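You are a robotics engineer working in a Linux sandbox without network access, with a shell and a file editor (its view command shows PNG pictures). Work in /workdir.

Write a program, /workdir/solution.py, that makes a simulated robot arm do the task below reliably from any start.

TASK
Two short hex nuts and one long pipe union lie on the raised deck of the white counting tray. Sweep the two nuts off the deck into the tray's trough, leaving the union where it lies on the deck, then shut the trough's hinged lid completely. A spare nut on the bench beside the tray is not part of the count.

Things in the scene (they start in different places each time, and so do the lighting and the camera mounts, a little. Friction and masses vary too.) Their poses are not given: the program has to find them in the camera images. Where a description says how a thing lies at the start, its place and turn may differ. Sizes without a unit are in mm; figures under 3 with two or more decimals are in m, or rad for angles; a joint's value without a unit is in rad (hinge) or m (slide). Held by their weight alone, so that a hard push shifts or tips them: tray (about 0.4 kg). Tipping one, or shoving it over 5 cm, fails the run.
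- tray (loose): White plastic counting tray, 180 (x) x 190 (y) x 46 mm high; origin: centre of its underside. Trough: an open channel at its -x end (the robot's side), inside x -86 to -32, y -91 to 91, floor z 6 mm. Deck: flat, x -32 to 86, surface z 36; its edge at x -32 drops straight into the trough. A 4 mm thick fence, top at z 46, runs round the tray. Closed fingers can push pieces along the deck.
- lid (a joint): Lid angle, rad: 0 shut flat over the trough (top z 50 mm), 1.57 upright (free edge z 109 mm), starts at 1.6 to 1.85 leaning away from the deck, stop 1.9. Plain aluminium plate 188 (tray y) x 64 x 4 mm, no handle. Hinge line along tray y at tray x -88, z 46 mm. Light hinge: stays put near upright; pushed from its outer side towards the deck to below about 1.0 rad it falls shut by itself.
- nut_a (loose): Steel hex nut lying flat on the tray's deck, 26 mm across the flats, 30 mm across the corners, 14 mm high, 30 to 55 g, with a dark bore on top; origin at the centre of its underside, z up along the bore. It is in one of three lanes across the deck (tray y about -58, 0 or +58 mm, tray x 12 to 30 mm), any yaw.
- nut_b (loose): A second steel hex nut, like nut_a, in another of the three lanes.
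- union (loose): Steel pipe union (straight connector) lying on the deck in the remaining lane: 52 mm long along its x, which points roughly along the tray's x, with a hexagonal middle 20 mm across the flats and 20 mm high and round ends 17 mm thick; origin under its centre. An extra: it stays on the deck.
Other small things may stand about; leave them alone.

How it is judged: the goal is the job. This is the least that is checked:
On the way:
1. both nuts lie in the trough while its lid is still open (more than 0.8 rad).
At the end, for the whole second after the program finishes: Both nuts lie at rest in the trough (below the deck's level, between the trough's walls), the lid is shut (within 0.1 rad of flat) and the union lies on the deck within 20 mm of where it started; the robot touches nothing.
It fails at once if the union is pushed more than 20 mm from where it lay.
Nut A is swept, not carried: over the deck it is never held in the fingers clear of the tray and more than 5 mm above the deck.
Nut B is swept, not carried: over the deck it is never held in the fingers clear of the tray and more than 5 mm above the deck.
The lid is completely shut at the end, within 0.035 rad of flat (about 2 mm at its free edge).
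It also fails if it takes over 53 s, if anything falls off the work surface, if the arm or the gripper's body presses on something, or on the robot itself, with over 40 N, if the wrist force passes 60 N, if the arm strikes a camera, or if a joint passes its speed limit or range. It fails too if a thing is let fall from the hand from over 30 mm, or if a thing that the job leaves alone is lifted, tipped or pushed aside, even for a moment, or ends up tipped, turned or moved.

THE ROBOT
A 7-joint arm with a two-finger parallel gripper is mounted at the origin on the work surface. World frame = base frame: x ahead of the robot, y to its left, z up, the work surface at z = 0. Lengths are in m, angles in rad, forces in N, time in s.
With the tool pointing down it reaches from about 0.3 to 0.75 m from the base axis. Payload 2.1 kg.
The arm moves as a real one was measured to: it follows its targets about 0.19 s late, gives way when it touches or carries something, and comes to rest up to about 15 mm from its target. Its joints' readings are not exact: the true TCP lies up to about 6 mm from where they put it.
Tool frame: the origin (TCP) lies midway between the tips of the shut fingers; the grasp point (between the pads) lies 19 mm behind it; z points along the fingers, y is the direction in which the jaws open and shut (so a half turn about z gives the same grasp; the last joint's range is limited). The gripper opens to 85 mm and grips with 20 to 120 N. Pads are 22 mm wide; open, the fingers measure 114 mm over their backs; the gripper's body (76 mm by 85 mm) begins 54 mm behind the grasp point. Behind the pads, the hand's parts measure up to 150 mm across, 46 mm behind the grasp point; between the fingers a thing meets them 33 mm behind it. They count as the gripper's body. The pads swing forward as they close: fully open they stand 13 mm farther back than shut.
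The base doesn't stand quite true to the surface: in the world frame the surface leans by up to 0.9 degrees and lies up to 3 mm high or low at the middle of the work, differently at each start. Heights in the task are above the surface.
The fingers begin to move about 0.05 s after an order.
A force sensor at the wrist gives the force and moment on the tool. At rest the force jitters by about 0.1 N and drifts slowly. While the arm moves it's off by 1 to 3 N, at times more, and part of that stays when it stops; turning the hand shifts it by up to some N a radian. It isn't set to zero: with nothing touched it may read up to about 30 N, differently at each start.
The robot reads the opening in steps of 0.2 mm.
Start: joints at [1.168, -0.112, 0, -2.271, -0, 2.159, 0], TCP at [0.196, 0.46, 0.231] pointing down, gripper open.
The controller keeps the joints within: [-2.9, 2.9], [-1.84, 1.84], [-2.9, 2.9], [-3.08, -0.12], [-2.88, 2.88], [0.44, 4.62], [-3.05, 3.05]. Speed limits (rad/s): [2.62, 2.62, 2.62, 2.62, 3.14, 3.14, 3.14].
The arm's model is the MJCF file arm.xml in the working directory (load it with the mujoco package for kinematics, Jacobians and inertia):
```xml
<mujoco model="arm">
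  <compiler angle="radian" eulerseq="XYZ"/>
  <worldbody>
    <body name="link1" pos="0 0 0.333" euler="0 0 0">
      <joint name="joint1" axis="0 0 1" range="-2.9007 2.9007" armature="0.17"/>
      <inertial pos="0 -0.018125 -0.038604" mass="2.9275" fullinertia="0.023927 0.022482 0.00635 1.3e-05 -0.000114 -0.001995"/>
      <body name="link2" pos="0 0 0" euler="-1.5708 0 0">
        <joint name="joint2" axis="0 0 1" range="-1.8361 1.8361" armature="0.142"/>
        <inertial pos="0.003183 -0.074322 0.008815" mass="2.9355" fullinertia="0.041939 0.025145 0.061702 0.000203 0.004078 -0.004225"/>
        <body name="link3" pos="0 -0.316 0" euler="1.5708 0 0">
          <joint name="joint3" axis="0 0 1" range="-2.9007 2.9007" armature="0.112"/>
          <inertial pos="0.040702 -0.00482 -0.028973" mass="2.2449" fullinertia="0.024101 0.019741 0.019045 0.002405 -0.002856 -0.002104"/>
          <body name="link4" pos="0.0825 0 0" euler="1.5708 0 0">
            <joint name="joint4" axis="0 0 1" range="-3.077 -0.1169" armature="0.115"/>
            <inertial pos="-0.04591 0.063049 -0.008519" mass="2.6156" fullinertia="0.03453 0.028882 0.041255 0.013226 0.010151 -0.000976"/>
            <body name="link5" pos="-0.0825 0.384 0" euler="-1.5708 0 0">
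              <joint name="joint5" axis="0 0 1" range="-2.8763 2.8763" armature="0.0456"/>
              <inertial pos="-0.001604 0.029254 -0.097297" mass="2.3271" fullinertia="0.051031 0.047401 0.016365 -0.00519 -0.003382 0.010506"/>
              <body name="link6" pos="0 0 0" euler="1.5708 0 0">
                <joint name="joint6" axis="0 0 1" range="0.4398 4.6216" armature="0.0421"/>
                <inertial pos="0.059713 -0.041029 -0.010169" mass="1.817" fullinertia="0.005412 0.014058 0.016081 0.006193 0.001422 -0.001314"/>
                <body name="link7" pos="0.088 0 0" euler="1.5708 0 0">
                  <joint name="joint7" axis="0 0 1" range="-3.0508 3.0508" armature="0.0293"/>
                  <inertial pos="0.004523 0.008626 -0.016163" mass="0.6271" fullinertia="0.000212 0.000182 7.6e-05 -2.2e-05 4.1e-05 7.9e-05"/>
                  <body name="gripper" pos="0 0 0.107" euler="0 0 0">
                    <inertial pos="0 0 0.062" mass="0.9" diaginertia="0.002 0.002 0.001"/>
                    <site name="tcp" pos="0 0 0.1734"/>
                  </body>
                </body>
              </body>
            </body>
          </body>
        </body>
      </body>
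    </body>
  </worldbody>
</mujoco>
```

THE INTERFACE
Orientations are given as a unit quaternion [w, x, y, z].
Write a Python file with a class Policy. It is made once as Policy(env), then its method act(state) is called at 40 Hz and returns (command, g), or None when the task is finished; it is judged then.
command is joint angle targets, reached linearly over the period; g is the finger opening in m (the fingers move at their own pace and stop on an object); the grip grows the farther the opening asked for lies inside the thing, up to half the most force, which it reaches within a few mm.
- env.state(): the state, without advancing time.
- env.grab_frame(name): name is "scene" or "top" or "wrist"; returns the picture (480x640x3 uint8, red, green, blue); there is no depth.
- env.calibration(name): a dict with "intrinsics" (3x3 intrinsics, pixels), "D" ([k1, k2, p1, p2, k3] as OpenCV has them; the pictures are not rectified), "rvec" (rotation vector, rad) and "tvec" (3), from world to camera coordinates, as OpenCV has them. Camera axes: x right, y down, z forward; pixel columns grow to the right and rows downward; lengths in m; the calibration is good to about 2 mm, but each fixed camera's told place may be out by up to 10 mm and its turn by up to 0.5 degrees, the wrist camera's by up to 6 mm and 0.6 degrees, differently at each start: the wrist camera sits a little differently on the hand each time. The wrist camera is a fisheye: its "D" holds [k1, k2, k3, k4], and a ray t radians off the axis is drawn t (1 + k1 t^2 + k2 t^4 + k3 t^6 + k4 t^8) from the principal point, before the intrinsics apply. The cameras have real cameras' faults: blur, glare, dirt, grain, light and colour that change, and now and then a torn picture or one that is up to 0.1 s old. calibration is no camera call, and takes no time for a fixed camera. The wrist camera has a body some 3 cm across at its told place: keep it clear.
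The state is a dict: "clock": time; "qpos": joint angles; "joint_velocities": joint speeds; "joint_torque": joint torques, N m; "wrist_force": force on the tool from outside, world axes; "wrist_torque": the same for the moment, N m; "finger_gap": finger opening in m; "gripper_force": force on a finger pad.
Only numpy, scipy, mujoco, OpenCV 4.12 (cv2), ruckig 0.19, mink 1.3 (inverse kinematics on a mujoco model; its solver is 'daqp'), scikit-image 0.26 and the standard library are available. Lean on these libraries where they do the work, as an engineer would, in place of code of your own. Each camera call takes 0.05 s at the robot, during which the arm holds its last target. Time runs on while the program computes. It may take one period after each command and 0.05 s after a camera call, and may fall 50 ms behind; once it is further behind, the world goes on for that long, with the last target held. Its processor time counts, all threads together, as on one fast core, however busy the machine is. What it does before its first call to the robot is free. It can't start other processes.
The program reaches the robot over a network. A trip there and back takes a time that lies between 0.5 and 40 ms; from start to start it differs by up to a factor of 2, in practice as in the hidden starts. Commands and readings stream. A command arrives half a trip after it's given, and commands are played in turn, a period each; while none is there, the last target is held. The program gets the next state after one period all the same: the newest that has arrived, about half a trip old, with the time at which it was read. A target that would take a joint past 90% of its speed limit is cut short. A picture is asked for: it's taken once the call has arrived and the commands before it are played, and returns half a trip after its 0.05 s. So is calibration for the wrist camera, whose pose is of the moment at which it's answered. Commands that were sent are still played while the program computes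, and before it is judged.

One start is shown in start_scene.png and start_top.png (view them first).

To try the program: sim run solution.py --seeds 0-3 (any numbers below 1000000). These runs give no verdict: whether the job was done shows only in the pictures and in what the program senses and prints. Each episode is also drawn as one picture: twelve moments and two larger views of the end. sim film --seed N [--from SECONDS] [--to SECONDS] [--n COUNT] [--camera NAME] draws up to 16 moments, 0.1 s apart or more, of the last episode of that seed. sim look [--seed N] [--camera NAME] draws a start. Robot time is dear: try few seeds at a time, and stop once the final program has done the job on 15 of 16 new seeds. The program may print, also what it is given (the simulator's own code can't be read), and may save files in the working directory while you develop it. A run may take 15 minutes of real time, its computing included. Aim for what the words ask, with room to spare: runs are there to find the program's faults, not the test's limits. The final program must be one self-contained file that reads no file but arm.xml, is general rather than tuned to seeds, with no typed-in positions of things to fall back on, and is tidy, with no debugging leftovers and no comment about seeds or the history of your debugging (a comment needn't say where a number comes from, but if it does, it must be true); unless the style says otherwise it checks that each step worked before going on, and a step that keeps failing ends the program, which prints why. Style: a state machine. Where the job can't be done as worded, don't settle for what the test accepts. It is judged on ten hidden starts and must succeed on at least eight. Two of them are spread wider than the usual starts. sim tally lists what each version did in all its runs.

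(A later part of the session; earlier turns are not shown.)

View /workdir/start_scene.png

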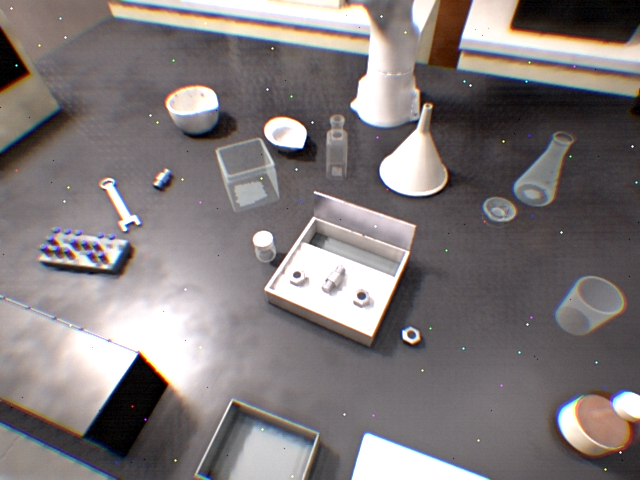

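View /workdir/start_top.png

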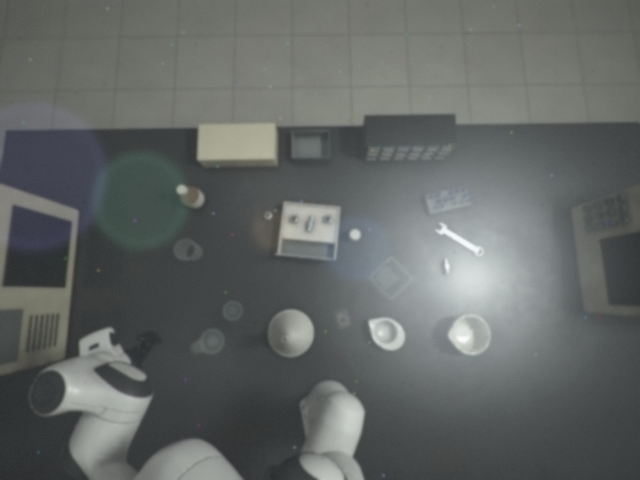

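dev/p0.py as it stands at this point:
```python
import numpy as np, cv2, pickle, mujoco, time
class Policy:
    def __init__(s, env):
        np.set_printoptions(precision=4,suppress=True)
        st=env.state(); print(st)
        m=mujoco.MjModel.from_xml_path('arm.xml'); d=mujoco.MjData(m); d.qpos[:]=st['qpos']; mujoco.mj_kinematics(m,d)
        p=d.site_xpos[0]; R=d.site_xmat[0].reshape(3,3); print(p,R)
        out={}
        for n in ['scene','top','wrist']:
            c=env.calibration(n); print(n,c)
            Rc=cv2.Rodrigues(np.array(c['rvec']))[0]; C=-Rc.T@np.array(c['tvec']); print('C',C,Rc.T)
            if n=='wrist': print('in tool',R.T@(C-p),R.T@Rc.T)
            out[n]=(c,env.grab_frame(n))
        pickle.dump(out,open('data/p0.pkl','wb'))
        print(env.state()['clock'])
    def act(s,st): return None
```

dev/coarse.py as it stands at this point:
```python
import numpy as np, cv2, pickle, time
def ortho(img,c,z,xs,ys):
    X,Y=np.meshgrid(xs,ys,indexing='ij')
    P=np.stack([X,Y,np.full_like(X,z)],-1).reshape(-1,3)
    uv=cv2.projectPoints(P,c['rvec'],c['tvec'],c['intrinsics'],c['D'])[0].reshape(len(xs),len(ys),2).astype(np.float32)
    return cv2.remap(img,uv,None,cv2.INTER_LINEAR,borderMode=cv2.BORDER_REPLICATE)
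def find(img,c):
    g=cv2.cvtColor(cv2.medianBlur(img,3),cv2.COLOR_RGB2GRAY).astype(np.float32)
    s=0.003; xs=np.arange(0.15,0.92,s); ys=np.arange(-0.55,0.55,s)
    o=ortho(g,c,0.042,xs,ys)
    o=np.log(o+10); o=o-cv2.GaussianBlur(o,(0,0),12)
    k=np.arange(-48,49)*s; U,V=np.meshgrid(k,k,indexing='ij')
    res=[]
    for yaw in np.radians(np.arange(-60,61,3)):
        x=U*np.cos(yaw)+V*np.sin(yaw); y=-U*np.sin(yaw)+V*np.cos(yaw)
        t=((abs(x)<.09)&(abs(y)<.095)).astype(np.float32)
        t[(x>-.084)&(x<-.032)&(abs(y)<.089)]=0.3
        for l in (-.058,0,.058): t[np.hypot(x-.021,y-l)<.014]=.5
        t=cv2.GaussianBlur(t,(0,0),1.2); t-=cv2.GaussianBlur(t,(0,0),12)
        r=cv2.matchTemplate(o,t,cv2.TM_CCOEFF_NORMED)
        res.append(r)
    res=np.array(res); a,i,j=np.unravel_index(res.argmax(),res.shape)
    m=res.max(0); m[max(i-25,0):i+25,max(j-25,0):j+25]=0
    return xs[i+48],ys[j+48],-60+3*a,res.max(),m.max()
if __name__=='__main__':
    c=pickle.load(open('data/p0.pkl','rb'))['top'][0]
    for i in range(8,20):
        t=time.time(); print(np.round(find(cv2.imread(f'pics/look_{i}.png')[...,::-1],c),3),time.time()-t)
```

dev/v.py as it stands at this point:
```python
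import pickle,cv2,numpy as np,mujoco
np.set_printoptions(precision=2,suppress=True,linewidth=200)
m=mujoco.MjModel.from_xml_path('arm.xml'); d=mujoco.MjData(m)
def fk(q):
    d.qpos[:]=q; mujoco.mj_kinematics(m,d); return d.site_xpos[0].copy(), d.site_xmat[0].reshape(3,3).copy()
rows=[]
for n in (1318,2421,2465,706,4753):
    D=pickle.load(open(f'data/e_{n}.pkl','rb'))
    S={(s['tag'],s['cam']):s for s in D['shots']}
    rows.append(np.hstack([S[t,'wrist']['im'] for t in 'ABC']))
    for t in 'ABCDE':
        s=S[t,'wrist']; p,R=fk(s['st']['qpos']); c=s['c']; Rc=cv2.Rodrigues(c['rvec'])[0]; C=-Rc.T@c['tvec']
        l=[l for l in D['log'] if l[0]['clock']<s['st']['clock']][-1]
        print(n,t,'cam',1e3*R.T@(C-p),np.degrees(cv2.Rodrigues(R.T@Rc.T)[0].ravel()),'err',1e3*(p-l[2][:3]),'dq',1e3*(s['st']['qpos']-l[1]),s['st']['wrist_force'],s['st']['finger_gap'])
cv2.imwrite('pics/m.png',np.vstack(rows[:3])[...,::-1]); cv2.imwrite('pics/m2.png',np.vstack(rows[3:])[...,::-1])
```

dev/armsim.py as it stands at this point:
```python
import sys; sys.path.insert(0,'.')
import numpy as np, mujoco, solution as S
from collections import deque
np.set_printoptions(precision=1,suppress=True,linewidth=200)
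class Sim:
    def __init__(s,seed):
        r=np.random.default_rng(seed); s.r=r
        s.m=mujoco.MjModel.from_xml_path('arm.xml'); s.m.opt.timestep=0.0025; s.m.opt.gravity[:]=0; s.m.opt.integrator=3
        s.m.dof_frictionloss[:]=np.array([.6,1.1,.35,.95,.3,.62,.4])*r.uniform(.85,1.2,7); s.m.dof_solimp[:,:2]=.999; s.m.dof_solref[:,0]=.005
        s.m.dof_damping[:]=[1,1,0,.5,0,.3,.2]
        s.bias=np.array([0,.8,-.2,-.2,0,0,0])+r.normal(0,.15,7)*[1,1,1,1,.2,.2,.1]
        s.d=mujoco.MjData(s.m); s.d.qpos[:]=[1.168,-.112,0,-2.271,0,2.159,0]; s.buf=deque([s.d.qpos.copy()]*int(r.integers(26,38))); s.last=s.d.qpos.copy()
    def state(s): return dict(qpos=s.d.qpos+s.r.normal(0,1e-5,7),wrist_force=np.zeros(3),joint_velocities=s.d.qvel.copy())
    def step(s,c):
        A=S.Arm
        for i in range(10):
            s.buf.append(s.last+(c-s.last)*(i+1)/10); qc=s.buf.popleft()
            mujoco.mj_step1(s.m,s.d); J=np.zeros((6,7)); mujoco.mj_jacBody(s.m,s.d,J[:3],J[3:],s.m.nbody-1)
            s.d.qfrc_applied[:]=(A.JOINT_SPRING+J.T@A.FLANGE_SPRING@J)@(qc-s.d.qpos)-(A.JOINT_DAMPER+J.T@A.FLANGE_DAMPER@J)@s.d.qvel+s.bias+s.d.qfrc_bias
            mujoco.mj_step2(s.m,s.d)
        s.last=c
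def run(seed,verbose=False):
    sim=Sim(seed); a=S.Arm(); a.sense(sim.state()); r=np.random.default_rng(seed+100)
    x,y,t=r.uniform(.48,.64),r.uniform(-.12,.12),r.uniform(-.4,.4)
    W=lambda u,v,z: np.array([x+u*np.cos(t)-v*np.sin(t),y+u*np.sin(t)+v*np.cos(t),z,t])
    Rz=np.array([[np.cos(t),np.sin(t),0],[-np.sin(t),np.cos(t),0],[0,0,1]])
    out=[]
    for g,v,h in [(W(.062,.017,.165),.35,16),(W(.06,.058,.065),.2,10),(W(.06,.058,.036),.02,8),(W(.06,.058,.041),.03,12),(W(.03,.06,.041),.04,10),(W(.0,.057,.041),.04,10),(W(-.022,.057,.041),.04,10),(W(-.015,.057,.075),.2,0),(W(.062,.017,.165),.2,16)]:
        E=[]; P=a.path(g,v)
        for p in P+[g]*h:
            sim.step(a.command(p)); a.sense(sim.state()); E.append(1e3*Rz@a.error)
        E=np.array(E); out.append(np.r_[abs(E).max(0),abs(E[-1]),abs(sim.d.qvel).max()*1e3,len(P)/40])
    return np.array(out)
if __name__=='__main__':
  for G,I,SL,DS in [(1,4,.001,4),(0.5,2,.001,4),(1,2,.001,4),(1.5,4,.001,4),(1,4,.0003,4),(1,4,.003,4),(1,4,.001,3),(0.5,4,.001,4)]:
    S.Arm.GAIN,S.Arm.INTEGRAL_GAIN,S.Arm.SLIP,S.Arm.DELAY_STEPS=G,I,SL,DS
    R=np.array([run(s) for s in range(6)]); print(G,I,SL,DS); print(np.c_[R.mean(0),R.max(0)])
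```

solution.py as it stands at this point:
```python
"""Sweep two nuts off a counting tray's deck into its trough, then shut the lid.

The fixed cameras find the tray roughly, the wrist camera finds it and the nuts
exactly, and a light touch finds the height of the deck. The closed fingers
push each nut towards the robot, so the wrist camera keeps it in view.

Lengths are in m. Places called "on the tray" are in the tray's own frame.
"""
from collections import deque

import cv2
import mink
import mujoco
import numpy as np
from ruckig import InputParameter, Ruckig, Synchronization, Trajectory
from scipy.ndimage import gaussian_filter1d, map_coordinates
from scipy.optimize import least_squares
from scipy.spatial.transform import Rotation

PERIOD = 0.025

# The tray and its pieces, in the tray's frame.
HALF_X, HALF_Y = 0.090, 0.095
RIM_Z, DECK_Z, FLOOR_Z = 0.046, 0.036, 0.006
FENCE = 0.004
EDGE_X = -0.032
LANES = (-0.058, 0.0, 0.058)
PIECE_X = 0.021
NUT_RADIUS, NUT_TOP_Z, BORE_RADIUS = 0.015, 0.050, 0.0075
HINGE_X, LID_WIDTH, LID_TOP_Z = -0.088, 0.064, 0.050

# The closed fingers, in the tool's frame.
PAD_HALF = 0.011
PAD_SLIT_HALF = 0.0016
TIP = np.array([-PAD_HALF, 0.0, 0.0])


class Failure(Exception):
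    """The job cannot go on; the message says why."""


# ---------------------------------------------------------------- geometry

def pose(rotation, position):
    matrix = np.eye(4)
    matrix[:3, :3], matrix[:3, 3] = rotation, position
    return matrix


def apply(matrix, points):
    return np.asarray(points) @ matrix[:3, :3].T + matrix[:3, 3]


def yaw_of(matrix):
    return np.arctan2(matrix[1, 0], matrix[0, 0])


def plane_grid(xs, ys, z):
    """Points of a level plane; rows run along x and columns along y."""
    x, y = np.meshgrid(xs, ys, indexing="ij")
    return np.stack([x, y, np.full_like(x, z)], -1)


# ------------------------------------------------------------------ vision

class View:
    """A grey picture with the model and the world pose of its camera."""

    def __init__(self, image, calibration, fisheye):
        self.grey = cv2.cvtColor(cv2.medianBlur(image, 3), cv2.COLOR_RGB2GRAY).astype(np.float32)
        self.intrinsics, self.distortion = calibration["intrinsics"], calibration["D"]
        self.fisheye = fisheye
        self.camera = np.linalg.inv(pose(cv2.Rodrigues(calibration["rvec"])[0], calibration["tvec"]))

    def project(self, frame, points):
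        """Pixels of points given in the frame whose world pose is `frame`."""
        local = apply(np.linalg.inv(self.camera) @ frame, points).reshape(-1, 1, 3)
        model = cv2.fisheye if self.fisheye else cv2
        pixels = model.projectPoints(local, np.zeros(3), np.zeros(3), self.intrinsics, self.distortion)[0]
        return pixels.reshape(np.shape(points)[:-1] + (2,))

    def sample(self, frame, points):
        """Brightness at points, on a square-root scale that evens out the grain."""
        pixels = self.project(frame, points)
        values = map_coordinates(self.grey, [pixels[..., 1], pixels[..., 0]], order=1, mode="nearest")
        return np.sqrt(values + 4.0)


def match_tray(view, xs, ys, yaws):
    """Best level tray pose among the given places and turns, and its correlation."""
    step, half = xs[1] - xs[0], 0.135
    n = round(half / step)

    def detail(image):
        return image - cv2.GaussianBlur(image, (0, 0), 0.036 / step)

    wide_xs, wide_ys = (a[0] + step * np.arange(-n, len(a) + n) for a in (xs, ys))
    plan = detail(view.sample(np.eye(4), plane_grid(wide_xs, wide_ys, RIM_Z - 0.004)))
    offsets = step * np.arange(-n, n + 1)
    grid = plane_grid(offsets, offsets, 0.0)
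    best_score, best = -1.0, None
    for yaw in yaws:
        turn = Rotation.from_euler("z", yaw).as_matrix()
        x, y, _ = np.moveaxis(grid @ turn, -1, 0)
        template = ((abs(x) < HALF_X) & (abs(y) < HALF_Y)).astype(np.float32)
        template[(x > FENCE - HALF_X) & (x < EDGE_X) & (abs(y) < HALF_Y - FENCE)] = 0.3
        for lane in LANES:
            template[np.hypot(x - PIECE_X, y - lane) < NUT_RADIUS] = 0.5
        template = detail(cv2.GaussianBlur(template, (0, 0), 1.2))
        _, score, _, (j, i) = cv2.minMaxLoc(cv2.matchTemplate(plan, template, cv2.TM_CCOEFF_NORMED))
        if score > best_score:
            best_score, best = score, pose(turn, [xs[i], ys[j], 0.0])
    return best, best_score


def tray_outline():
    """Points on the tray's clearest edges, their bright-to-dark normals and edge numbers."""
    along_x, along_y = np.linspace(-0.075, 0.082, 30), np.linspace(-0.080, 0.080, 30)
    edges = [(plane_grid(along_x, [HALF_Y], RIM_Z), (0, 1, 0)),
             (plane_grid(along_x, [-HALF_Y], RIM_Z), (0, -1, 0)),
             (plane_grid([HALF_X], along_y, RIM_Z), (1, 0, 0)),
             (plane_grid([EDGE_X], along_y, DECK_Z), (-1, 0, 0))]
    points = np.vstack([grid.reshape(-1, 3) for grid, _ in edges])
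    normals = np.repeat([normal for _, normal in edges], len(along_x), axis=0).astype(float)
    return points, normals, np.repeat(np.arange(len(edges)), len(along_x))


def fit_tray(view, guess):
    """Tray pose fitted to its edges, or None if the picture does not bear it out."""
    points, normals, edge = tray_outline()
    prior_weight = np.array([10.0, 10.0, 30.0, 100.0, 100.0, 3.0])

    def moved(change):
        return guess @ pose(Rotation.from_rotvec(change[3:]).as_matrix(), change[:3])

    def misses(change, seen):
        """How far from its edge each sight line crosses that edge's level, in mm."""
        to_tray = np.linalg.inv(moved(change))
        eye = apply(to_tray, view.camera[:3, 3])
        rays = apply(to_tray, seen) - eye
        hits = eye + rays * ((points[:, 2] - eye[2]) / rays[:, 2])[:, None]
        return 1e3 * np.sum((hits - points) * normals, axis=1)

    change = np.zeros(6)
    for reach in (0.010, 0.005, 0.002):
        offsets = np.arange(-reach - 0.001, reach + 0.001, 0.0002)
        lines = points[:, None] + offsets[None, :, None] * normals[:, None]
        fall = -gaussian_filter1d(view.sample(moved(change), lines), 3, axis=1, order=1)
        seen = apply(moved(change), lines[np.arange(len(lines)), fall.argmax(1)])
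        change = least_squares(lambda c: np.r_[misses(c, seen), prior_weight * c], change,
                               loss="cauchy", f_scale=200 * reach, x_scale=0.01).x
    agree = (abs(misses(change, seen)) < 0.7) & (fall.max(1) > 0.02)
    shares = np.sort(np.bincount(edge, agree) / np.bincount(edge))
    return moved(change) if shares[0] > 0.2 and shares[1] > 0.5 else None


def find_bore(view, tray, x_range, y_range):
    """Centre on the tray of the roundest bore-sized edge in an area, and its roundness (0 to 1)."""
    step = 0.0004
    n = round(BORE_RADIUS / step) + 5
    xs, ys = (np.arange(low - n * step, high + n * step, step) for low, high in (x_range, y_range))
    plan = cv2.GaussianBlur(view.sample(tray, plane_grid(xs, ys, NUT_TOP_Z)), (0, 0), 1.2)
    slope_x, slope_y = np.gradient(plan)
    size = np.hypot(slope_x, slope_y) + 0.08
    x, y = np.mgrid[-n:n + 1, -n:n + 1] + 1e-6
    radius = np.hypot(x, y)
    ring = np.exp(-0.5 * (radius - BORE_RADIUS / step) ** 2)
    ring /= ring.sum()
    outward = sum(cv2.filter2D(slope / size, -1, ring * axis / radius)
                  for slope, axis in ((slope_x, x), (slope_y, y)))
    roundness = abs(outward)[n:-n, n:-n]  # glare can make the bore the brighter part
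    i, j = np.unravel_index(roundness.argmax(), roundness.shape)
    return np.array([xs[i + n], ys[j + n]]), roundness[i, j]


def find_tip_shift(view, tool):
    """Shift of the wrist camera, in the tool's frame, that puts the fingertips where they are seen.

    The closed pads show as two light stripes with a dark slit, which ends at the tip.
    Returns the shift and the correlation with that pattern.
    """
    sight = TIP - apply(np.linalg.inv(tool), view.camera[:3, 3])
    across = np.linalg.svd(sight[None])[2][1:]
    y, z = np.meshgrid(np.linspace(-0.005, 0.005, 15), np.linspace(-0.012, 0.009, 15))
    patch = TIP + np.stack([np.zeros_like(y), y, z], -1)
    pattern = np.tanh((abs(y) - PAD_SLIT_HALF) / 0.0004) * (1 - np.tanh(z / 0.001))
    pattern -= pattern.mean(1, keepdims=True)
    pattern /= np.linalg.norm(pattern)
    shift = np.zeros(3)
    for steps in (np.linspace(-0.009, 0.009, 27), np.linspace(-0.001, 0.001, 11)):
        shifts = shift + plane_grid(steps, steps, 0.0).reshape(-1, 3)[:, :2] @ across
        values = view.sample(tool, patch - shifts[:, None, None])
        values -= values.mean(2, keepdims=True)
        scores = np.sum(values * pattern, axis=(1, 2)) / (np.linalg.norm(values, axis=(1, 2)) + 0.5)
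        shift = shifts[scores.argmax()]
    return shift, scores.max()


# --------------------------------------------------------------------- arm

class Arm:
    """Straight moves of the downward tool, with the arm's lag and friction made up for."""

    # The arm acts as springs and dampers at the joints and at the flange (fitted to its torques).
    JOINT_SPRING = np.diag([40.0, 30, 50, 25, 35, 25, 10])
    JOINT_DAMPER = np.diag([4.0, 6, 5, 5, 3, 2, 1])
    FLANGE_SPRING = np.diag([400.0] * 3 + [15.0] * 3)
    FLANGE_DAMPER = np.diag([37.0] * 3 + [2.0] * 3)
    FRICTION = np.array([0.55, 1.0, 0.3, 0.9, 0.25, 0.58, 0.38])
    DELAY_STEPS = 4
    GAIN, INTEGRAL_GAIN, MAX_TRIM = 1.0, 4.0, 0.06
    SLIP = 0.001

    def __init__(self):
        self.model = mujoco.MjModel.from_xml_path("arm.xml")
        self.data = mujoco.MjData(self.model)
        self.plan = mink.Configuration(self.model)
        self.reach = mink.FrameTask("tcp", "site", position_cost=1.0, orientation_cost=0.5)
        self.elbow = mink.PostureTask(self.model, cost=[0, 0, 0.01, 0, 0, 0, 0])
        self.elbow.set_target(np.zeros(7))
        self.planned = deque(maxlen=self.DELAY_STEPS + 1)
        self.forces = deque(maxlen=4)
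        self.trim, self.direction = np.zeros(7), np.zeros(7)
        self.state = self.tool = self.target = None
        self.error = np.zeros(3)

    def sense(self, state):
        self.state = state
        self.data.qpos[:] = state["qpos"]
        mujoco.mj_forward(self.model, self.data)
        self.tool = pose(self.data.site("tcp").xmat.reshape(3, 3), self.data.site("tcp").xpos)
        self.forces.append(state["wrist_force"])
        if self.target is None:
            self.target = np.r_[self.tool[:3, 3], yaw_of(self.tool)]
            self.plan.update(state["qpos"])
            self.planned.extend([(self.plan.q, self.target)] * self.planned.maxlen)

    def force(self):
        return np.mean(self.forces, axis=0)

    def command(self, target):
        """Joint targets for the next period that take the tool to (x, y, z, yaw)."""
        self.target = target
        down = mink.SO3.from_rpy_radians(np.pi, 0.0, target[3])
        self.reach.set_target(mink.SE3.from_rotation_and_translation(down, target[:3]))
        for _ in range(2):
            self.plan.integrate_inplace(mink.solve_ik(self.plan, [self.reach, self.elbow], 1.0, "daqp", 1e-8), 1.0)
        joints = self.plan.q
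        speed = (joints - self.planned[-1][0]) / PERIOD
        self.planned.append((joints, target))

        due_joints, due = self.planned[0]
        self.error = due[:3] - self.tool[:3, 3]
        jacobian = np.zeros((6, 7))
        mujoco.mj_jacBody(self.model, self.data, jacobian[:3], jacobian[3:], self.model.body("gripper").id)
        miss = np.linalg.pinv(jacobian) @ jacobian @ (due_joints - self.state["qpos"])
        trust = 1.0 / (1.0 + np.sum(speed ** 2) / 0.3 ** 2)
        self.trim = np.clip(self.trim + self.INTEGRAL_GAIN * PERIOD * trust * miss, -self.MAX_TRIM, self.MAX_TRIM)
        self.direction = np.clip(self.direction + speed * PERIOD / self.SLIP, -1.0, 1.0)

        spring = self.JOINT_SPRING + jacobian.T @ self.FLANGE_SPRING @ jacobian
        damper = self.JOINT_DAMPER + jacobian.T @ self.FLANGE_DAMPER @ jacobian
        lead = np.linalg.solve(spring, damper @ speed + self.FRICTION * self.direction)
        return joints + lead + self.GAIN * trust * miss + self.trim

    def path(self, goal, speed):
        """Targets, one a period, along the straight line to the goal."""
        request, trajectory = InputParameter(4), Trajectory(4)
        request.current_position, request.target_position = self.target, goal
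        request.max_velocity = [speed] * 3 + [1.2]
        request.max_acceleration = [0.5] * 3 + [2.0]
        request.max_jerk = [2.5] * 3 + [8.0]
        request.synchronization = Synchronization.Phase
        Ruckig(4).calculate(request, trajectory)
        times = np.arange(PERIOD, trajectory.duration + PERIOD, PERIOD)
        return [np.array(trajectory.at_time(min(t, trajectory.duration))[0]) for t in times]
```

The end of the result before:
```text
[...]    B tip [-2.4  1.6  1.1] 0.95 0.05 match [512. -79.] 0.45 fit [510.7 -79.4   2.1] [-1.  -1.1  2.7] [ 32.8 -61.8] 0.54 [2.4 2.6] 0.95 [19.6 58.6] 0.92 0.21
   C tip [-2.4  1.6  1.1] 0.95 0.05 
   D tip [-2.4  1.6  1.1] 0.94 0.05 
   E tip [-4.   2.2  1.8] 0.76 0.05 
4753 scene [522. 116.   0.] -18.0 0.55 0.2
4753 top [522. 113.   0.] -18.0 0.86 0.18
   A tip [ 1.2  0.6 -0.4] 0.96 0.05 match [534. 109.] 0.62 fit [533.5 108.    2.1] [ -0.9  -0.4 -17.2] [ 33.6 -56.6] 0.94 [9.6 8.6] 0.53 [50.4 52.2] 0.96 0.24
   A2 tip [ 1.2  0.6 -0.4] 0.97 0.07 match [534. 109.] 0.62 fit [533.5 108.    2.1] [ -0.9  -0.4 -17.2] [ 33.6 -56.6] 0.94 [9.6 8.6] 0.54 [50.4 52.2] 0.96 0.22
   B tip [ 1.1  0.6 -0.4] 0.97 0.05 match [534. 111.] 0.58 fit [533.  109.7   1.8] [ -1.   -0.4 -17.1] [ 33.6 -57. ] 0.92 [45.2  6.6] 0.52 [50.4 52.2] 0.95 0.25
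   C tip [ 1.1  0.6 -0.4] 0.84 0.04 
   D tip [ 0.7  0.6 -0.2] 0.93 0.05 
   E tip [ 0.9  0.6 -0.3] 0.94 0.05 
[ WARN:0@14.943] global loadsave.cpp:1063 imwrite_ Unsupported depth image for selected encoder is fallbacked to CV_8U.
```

```bash
cd /workdir; time (for s in $(seq 12 59); do sim look --seed $s --camera top; done > data/looks.txt); cat > dev/dist.py <<'E'
import sys; sys.path.insert(0,'.')
import pickle,cv2,numpy as np, solution as S
c=pickle.load(open('data/p0.pkl','rb'))['top'][0]
fs=[f'pics/look_{i}.png' for i in range(8,20)]+[l.split()[-1] for l in open('data/looks.txt')]
T=[];out=[]
for i,f in enumerate(fs):
    v=S.View(cv2.imread(f)[...,::-1].copy(),c,False)
    P,sc=S.match_tray(v,np.arange(.3,.78,.003),np.arange(-.4,.4,.003),np.radians(np.arange(-45,46,3)))
    o=v.sample(P,S.plane_grid(np.arange(-.1,.1,.00125),np.arange(-.12,.12,.00125),.046))**2
    o=(o/o.max()*255).astype(np.uint8); o=cv2.cvtColor(o,cv2.COLOR_GRAY2BGR)
    for x in (-.008,.05): cv2.line(o,(0,int((x+.1)/.00125)),(20,int((x+.1)/.00125)),(0,0,255)); cv2.line(o,(172,int((x+.1)/.00125)),(192,int((x+.1)/.00125)),(0,0,255))
    cv2.putText(o,str(i),(2,14),0,.5,(0,255,255)); T.append(o); out.append([P[0,3],P[1,3],np.degrees(S.yaw_of(P)),sc])
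out=np.array(out); print(out.min(0),out.max(0))
cv2.imwrite('pics/m.png',np.vstack([np.hstack(T[i:i+10]) for i in range(0,60,10)]))
E
python dev/dist.py
```

View /workdir/pics/m.png

```text
[  0.453       -0.19       -24.           0.65053618] [ 0.69        0.191      21.          0.88184494]

real	5m3.453s
user	0m2.014s
sys	0m0.672s
```

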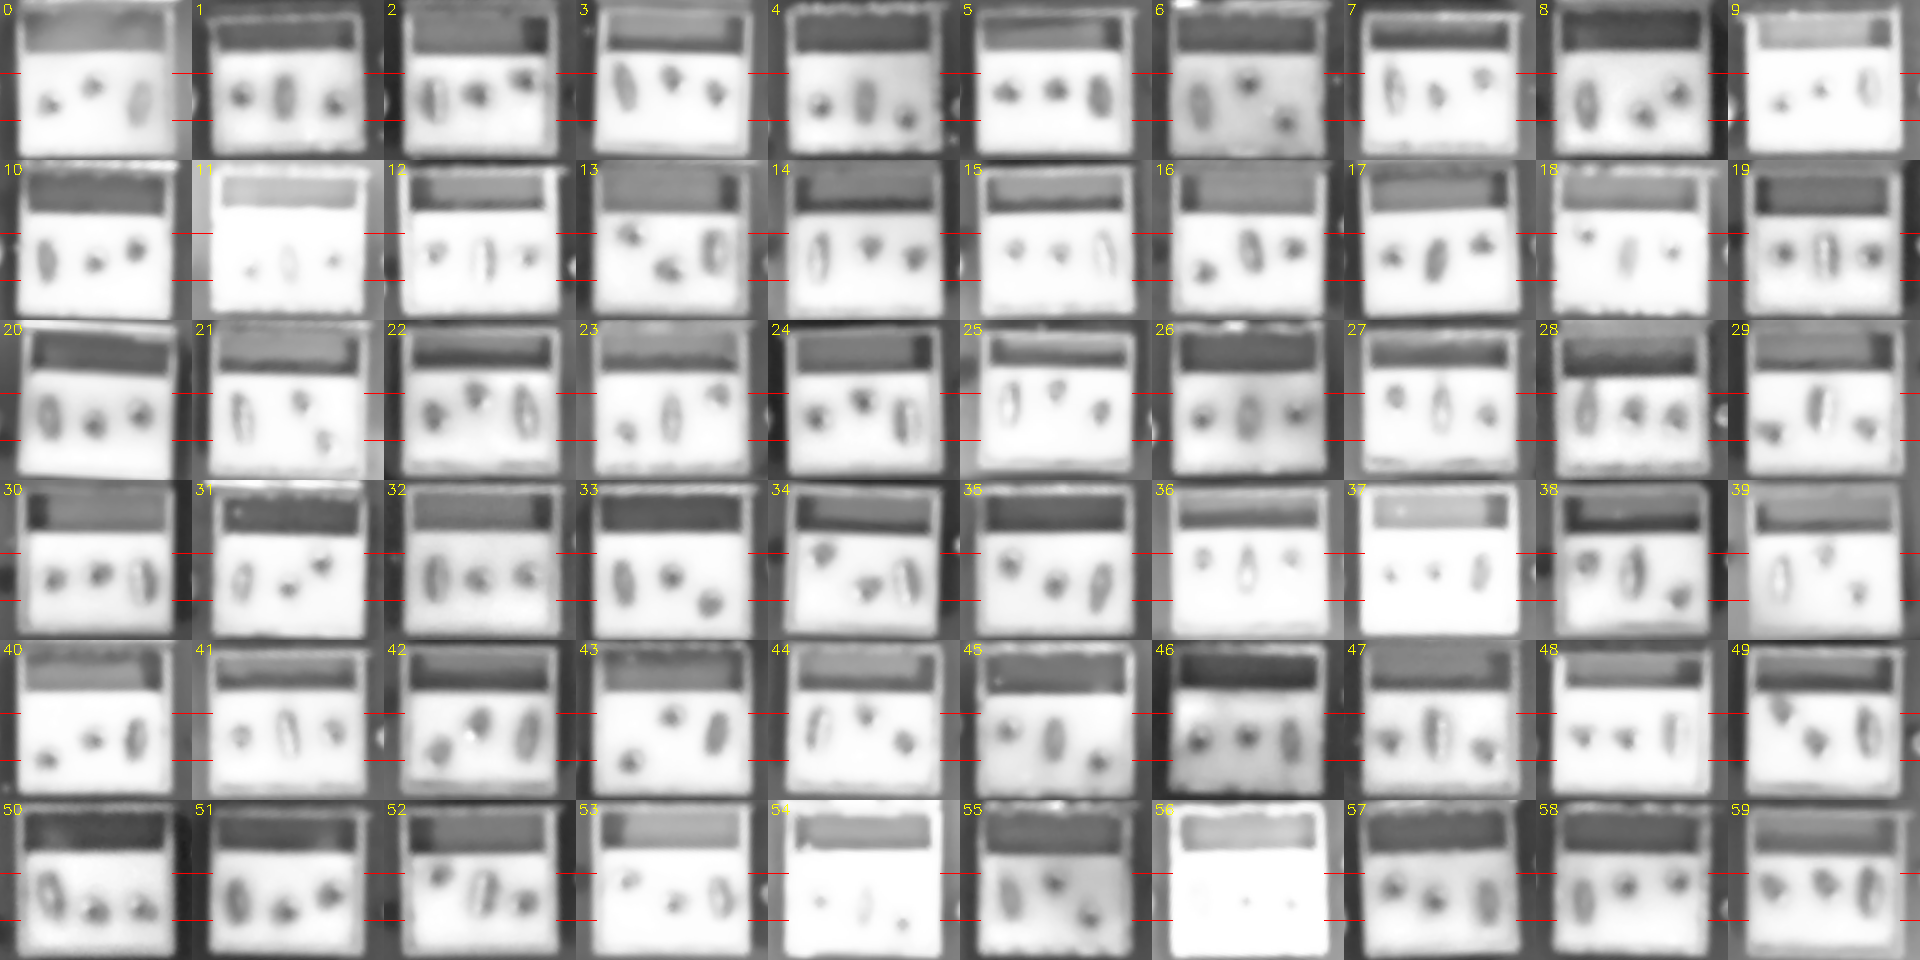

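```bash
cd /workdir; python - <<'E'
s=open('solution.py').read()
s=s[:s.index('class Arm:')]+'''class Arm:
    """Straight moves of the fingertips, with the arm's lag and friction made up for.

    A target is (x, y, z, yaw, lean): the world place of TIP, the heading of the tool's x axis,
    and how far the top of the hand leans back from that heading.
    """

    # The arm acts as springs and dampers at the joints and at the flange (fitted to its torques).
    JOINT_SPRING = np.diag([40.0, 30, 50, 25, 35, 25, 10])
    JOINT_DAMPER = np.diag([4.0, 6, 5, 5, 3, 2, 1])
    FLANGE_SPRING = np.diag([400.0] * 3 + [15.0] * 3)
    FLANGE_DAMPER = np.diag([37.0] * 3 + [2.0] * 3)
    FRICTION = np.array([0.55, 1.0, 0.3, 0.9, 0.25, 0.58, 0.38])
    SAG = np.array([0.0, -0.8, 0.0, 0.2, 0.0, 0.0, 0.0])
    GAIN, INTEGRAL_GAIN = 0.5, 2.0
    MAX_TRIM = np.array([2.0, 3.0, 2.0, 2.0, 0.6, 0.8, 0.4])
    REVERSAL = 0.001  # joint travel over which the friction term changes sign

    def __init__(self):
        self.model = mujoco.MjModel.from_xml_path("arm.xml")
        self.data = mujoco.MjData(self.model)
        self.plan = mink.Configuration(self.model)
        self.reach = mink.FrameTask("tcp", "site", position_cost=1.0, orientation_cost=0.5)
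        self.elbow = mink.PostureTask(self.model, cost=[0, 0, 0.01, 0, 0, 0, 0])
        self.elbow.set_target(np.zeros(7))
        self.planned = deque(maxlen=8)
        self.forces = deque(maxlen=4)
        self.trim, self.direction, self.speed = np.zeros((3, 7))
        self.state = self.tool = self.tip = self.target = None

    def sense(self, state):
        self.state = state
        self.data.qpos[:] = state["qpos"]
        mujoco.mj_forward(self.model, self.data)
        self.tool = pose(self.data.site("tcp").xmat.reshape(3, 3), self.data.site("tcp").xpos)
        self.tip = apply(self.tool, TIP)
        self.forces.append(state["wrist_force"])
        if self.target is None:
            self.target = np.r_[self.tip, yaw_of(self.tool), 0.0]
            self.plan.update(state["qpos"])
            self.planned.extend([self.plan.q] * self.planned.maxlen)

    def force(self):
        return np.mean(self.forces, axis=0)

    def solve(self, target):
        turn = mink.SO3.from_rpy_radians(np.pi, -target[4], target[3])
        self.reach.set_target(mink.SE3.from_rotation_and_translation(turn, target[:3] - turn.apply(TIP)))
        for _ in range(2):
            step = mink.solve_ik(self.plan, [self.reach, self.elbow], 1.0, "daqp", damping=1e-5)
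            self.plan.integrate_inplace(step, 1.0)
        return self.plan.q

    def command(self, target):
        """Joint targets for the next period."""
        self.target = target
        joints = self.solve(target)
        speed = (joints - self.planned[-1]) / PERIOD
        momentum_change = np.zeros(7)
        mujoco.mj_mulM(self.model, self.data, momentum_change, speed - self.speed)
        self.speed = speed
        self.planned.append(joints)
        self.direction = np.clip(self.direction + speed * PERIOD / self.REVERSAL, -1.0, 1.0)

        jacobian = np.zeros((6, 7))
        mujoco.mj_jacBody(self.model, self.data, jacobian[:3], jacobian[3:], self.model.body("gripper").id)
        spring = self.JOINT_SPRING + jacobian.T @ self.FLANGE_SPRING @ jacobian
        damper = self.JOINT_DAMPER + jacobian.T @ self.FLANGE_DAMPER @ jacobian

        # The delay is not known exactly, so compare with the nearest of the points that may be due.
        misses = np.array(self.planned)[:-3] - self.state["qpos"]
        miss = np.linalg.pinv(jacobian) @ jacobian @ misses[np.linalg.norm(misses, axis=1).argmin()]
        pull = spring @ miss / (1.0 + np.sum(speed ** 2) / 0.3 ** 2)
        self.trim = np.clip(self.trim + self.INTEGRAL_GAIN * PERIOD * pull, -self.MAX_TRIM, self.MAX_TRIM)
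        torque = (momentum_change / PERIOD + damper @ speed + self.FRICTION * self.direction + self.SAG
                  + self.GAIN * pull + self.trim)
        return joints + np.linalg.solve(spring, torque)

    def path(self, goal, speed):
        """Targets, one a period, along the straight line to the goal."""
        request, trajectory = InputParameter(5), Trajectory(5)
        request.current_position, request.target_position = self.target, goal
        request.max_velocity = [speed] * 3 + [1.0, 0.5]
        request.max_acceleration = [0.5] * 3 + [2.0, 1.0]
        request.max_jerk = [2.0] * 3 + [8.0, 4.0]
        request.synchronization = Synchronization.Phase
        Ruckig(5).calculate(request, trajectory)
        times = np.arange(PERIOD, trajectory.duration + PERIOD, PERIOD)
        return [np.array(trajectory.at_time(min(t, trajectory.duration))[0]) for t in times]
'''
open('solution.py','w').write(s)
s=open('dev/armsim.py').read()
s=s[:s.index('def run(')]+'''def run(seed,verbose=False):
    sim=Sim(seed); a=S.Arm(); a.sense(sim.state()); r=np.random.default_rng(seed+100)
    x,y,t=r.uniform(.47,.66),r.uniform(-.15,.15),r.uniform(-.4,.4)
    W=lambda u,v,z,l=.26: np.array([x+u*np.cos(t)-v*np.sin(t),y+u*np.sin(t)+v*np.cos(t),z,t,l])
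    Rz=np.array([[np.cos(t),np.sin(t),0],[-np.sin(t),np.cos(t),0],[0,0,1]])
    out=[]; H=[a.target]*5
    for g,v,h in [(W(.05,.017,.165,0),.35,16),(W(.06,.058,.065),.2,10),(W(.06,.058,.036),.02,8),(W(.06,.058,.041),.03,12),(W(.03,.06,.041),.04,10),(W(.0,.057,.041),.04,10),(W(-.022,.057,.041),.04,10),(W(-.015,.057,.075),.2,0),(W(.05,.017,.165,0),.2,16)]:
        E=[]; P=a.path(g,v)
        for p in P+[g]*h:
            c=a.command(p); sim.step(c); a.sense(sim.state()); H.append(p); E.append(1e3*Rz@(a.tip-H[-4][:3]))
        E=np.array(E); out.append(np.r_[abs(E).max(0),E[-1],abs(sim.d.qvel).max()*1e3,len(P)/40])
    return np.array(out)
if __name__=='__main__':
  for G,I,SL in [(0.5,2,.001),(0.8,2,.001),(0.5,1,.001),(0.8,3,.001),(0.5,2,.0003),(0.5,2,.003)]:
    S.Arm.GAIN,S.Arm.INTEGRAL_GAIN,S.Arm.REVERSAL=G,I,SL
    R=np.array([run(s) for s in range(8)]); print(G,I,SL); print(np.c_[R.mean(0),abs(R).max(0)])
'''
open('dev/armsim.py','w').write(s)
E
python dev/armsim.py
```

```text
0.5 2 0.001
[[ 5.   3.3  1.7  0.2 -0.6 -0.   8.9  2.4  9.5  8.9  2.6  0.4  0.9  0.3 11.5  2.6]
 [ 1.7  0.9  2.  -0.1  0.1  0.6 14.5  1.3  2.8  1.3  3.2  0.5  0.6  1.  26.2  1.3]
 [ 0.8  0.7  1.1  0.2  0.   0.4  3.2  1.7  1.1  1.3  1.8  0.4  0.4  1.1  5.9  1.7]
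 [ 1.2  0.4  1.4  0.5 -0.1 -0.5  9.1  0.5  1.9  0.6  2.1  1.   0.6  0.8 13.8  0.5]
 [ 1.1  1.   0.5  0.1 -0.1  0.1  4.7  1.   2.5  1.7  0.8  1.4  0.6  0.2 25.1  1.1]
 [ 0.8  0.4  0.3  0.1 -0.   0.2  2.7  1.   1.3  1.   0.4  0.8  0.6  0.2 10.5  1.1]
 [ 0.8  0.2  0.2  0.1 -0.   0.2  2.3  0.8  1.2  0.6  0.4  0.7  0.5  0.3  8.8  0.8]
 [ 0.9  0.6  1.3  0.2  0.3 -0.6 17.2  0.8  1.4  1.4  2.4  1.1  0.9  1.1 26.   0.8]
 [ 1.8  1.7  2.   0.1  0.1 -0.   8.7  1.3  3.   2.5  3.1  0.4  0.5  0.3 11.9  1.3]]
0.8 2 0.001
[[ 5.   3.3  1.7  0.4 -1.1 -0.   5.8  2.4  9.5  8.9  2.6  0.9  1.5  0.2  9.1  2.6]
 [ 1.7  1.2  2.  -0.1  0.3  0.4 18.8  1.3  2.9  1.5  3.3  0.4  0.7  0.8 34.4  1.3]
 [ 0.8  0.6  1.2  0.2  0.   0.4  3.   1.7  1.   0.8  2.   0.4  0.3  1.   6.7  1.7]
 [ 1.2  0.4  1.4  0.5 -0.1 -0.3 11.1  0.5  1.7  0.7  2.1  1.1  0.7  0.4 16.6  0.5]
 [ 1.1  1.   0.6  0.1 -0.1  0.1  5.7  1.   2.5  1.4  1.   1.2  0.5  0.2 29.9  1.1]
 [ 0.8  0.4  0.3  0.1 -0.1  0.1  3.7  1.   1.1  0.9  0.4  0.9  0.6  0.2 13.8  1.1]
 [ 0.8  0.3  0.2  0.1 -0.   0.2  3.7  0.8  1.3  0.7  0.4  0.6  0.3  0.3 15.4  0.8]
 [ 0.9  0.6  1.5  0.1  0.2 -0.9 18.6  0.8  1.4  1.4  2.5  1.   1.   1.7 32.8  0.8]
 [ 1.8  1.6  2.   0.4 -0.1  0.3  6.4  1.3  3.   2.5  2.8  0.5  0.3  0.6 11.7  1.3]]
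0.5 1 0.001
[[ 4.9  3.3  1.6  0.2 -0.7  0.   5.6  2.4  9.5  8.8  2.6  0.7  1.2  0.2  7.2  2.6]
 [ 1.5  1.   2.  -0.1 -0.1  0.5 11.6  1.3  2.7  1.8  3.4  0.7  0.5  0.9 20.   1.3]
 [ 0.9  0.8  1.   0.1  0.1  0.5  2.4  1.7  1.1  1.2  1.6  0.4  0.7  1.   4.6  1.7]
 [ 1.2  0.4  1.2  0.6  0.1 -0.4  6.3  0.5  1.9  0.8  1.8  1.2  0.8  0.8  9.9  0.5]
 [ 1.2  0.9  0.5  0.3 -0.2 -0.   5.8  1.   2.5  1.6  1.   1.6  0.8  0.4 20.6  1.1]
 [ 0.9  0.4  0.3  0.3 -0.1  0.1  4.2  1.   1.5  1.1  0.5  1.1  0.3  0.2 10.2  1.1]
 [ 0.9  0.2  0.2  0.3 -0.   0.1  4.2  0.8  1.5  0.6  0.4  0.8  0.3  0.2  8.5  0.8]
 [ 0.9  0.5  1.2  0.4  0.2 -0.2 15.1  0.8  1.6  0.8  2.3  1.1  0.4  0.8 24.9  0.8]
 [ 1.6  1.7  1.9  0.1  0.2  0.1  6.   1.3  2.7  2.8  2.7  0.6  0.6  0.5  7.3  1.3]]
0.8 3 0.001
[[ 5.   3.4  1.7  0.5 -1.2 -0.1  8.3  2.4  9.5  9.   2.6  1.   1.5  0.3 11.6  2.6]
 [ 1.8  1.3  2.  -0.1  0.3  0.5 22.2  1.3  2.9  1.6  3.2  0.4  0.7  1.  41.4  1.3]
 [ 0.8  0.5  1.3  0.2 -0.   0.4  4.6  1.7  1.1  1.   2.1  0.4  0.2  1.1  8.3  1.7]
 [ 1.1  0.4  1.5  0.3 -0.1 -0.3 12.8  0.5  1.6  0.7  2.   1.   0.6  0.5 20.3  0.5]
 [ 1.   1.   0.5  0.1  0.   0.1  6.3  1.   2.3  1.5  0.9  1.   0.4  0.2 32.3  1.1]
 [ 0.8  0.5  0.3  0.  -0.1  0.2  2.5  1.   1.2  1.   0.4  0.9  0.7  0.2  6.2  1.1]
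 [ 0.9  0.3  0.3  0.1 -0.   0.2  4.2  0.8  1.4  0.8  0.5  0.6  0.2  0.5 17.7  0.8]
 [ 1.   0.8  1.7  0.   0.3 -1.2 19.   0.8  1.5  2.   2.7  1.2  1.3  2.6 32.5  0.8]
 [ 1.9  1.5  2.1  0.5 -0.1  0.3  8.5  1.3  3.2  2.4  3.   0.8  0.3  0.6 14.6  1.3]]
0.5 2 0.0003
[[ 4.8  3.3  1.6  0.2 -0.6 -0.   8.8  2.4  9.4  8.7  2.6  0.4  0.9  0.3 11.6  2.6]
 [ 1.6  0.9  2.  -0.1  0.1  0.6 14.9  1.3  2.6  1.4  3.3  0.5  0.6  1.  26.2  1.3]
 [ 0.6  0.6  1.2  0.1  0.1  0.5  3.   1.7  0.9  0.9  1.8  0.4  0.2  1.1  4.9  1.7]
 [ 0.8  0.3  1.2  0.2  0.  -0.6  7.2  0.5  1.4  0.5  1.7  0.7  0.5  0.9 13.1  0.5]
 [ 1.2  0.5  0.5  0.5 -0.1  0.1  8.4  1.   2.9  0.9  0.8  1.7  0.2  0.2 31.6  1.1]
 [ 1.1  0.2  0.2  0.3  0.   0.2  4.8  1.   1.7  0.6  0.4  0.8  0.2  0.2 10.7  1.1]
 [ 1.   0.1  0.2  0.2 -0.   0.2  3.4  0.8  1.6  0.3  0.4  0.8  0.3  0.3 10.   0.8]
 [ 0.9  0.4  1.2  0.1  0.1 -0.6 16.5  0.8  1.6  0.6  2.2  1.1  0.3  1.7 27.7  0.8]
 [ 1.8  1.4  2.   0.1  0.1 -0.   9.3  1.3  3.   2.5  3.   0.4  0.4  0.3 11.9  1.3]]
0.5 2 0.003
[[ 5.4  3.3  1.9  0.2 -0.6 -0.   8.6  2.4 10.   9.   2.8  0.4  0.9  0.3 11.4  2.6]
 [ 1.9  1.1  2.1 -0.1  0.3  0.6 14.3  1.3  2.8  1.6  3.1  0.6  0.7  1.  25.3  1.3]
 [ 1.2  0.6  1.3  0.8  0.2  0.3  2.   1.7  1.5  0.9  1.9  1.2  0.7  1.2  4.7  1.7]
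 [ 2.   0.6  2.2  1.9  0.2  0.5 10.   0.5  2.7  1.   2.8  2.5  0.4  0.9 19.6  0.5]
 [ 2.2  1.3  0.9 -0.8 -0.1  0.   3.4  1.   2.5  2.8  1.1  2.2  1.   0.1 22.2  1.1]
 [ 1.2  0.7  0.3  0.1 -0.   0.2  2.6  1.   2.2  1.3  0.5  0.7  0.5  0.3 10.1  1.1]
 [ 0.8  0.3  0.2  0.2 -0.1  0.2  3.2  0.8  1.4  0.5  0.5  0.7  0.4  0.3  9.1  0.8]
 [ 1.2  0.9  1.5  0.4 -0.1 -0.4 20.3  0.8  1.5  1.6  2.5  1.3  1.4  1.4 43.   0.8]
 [ 1.8  2.   2.3  0.2  0.  -0.   6.6  1.3  3.2  3.4  3.2  0.4  0.3  0.3 12.   1.3]]
```

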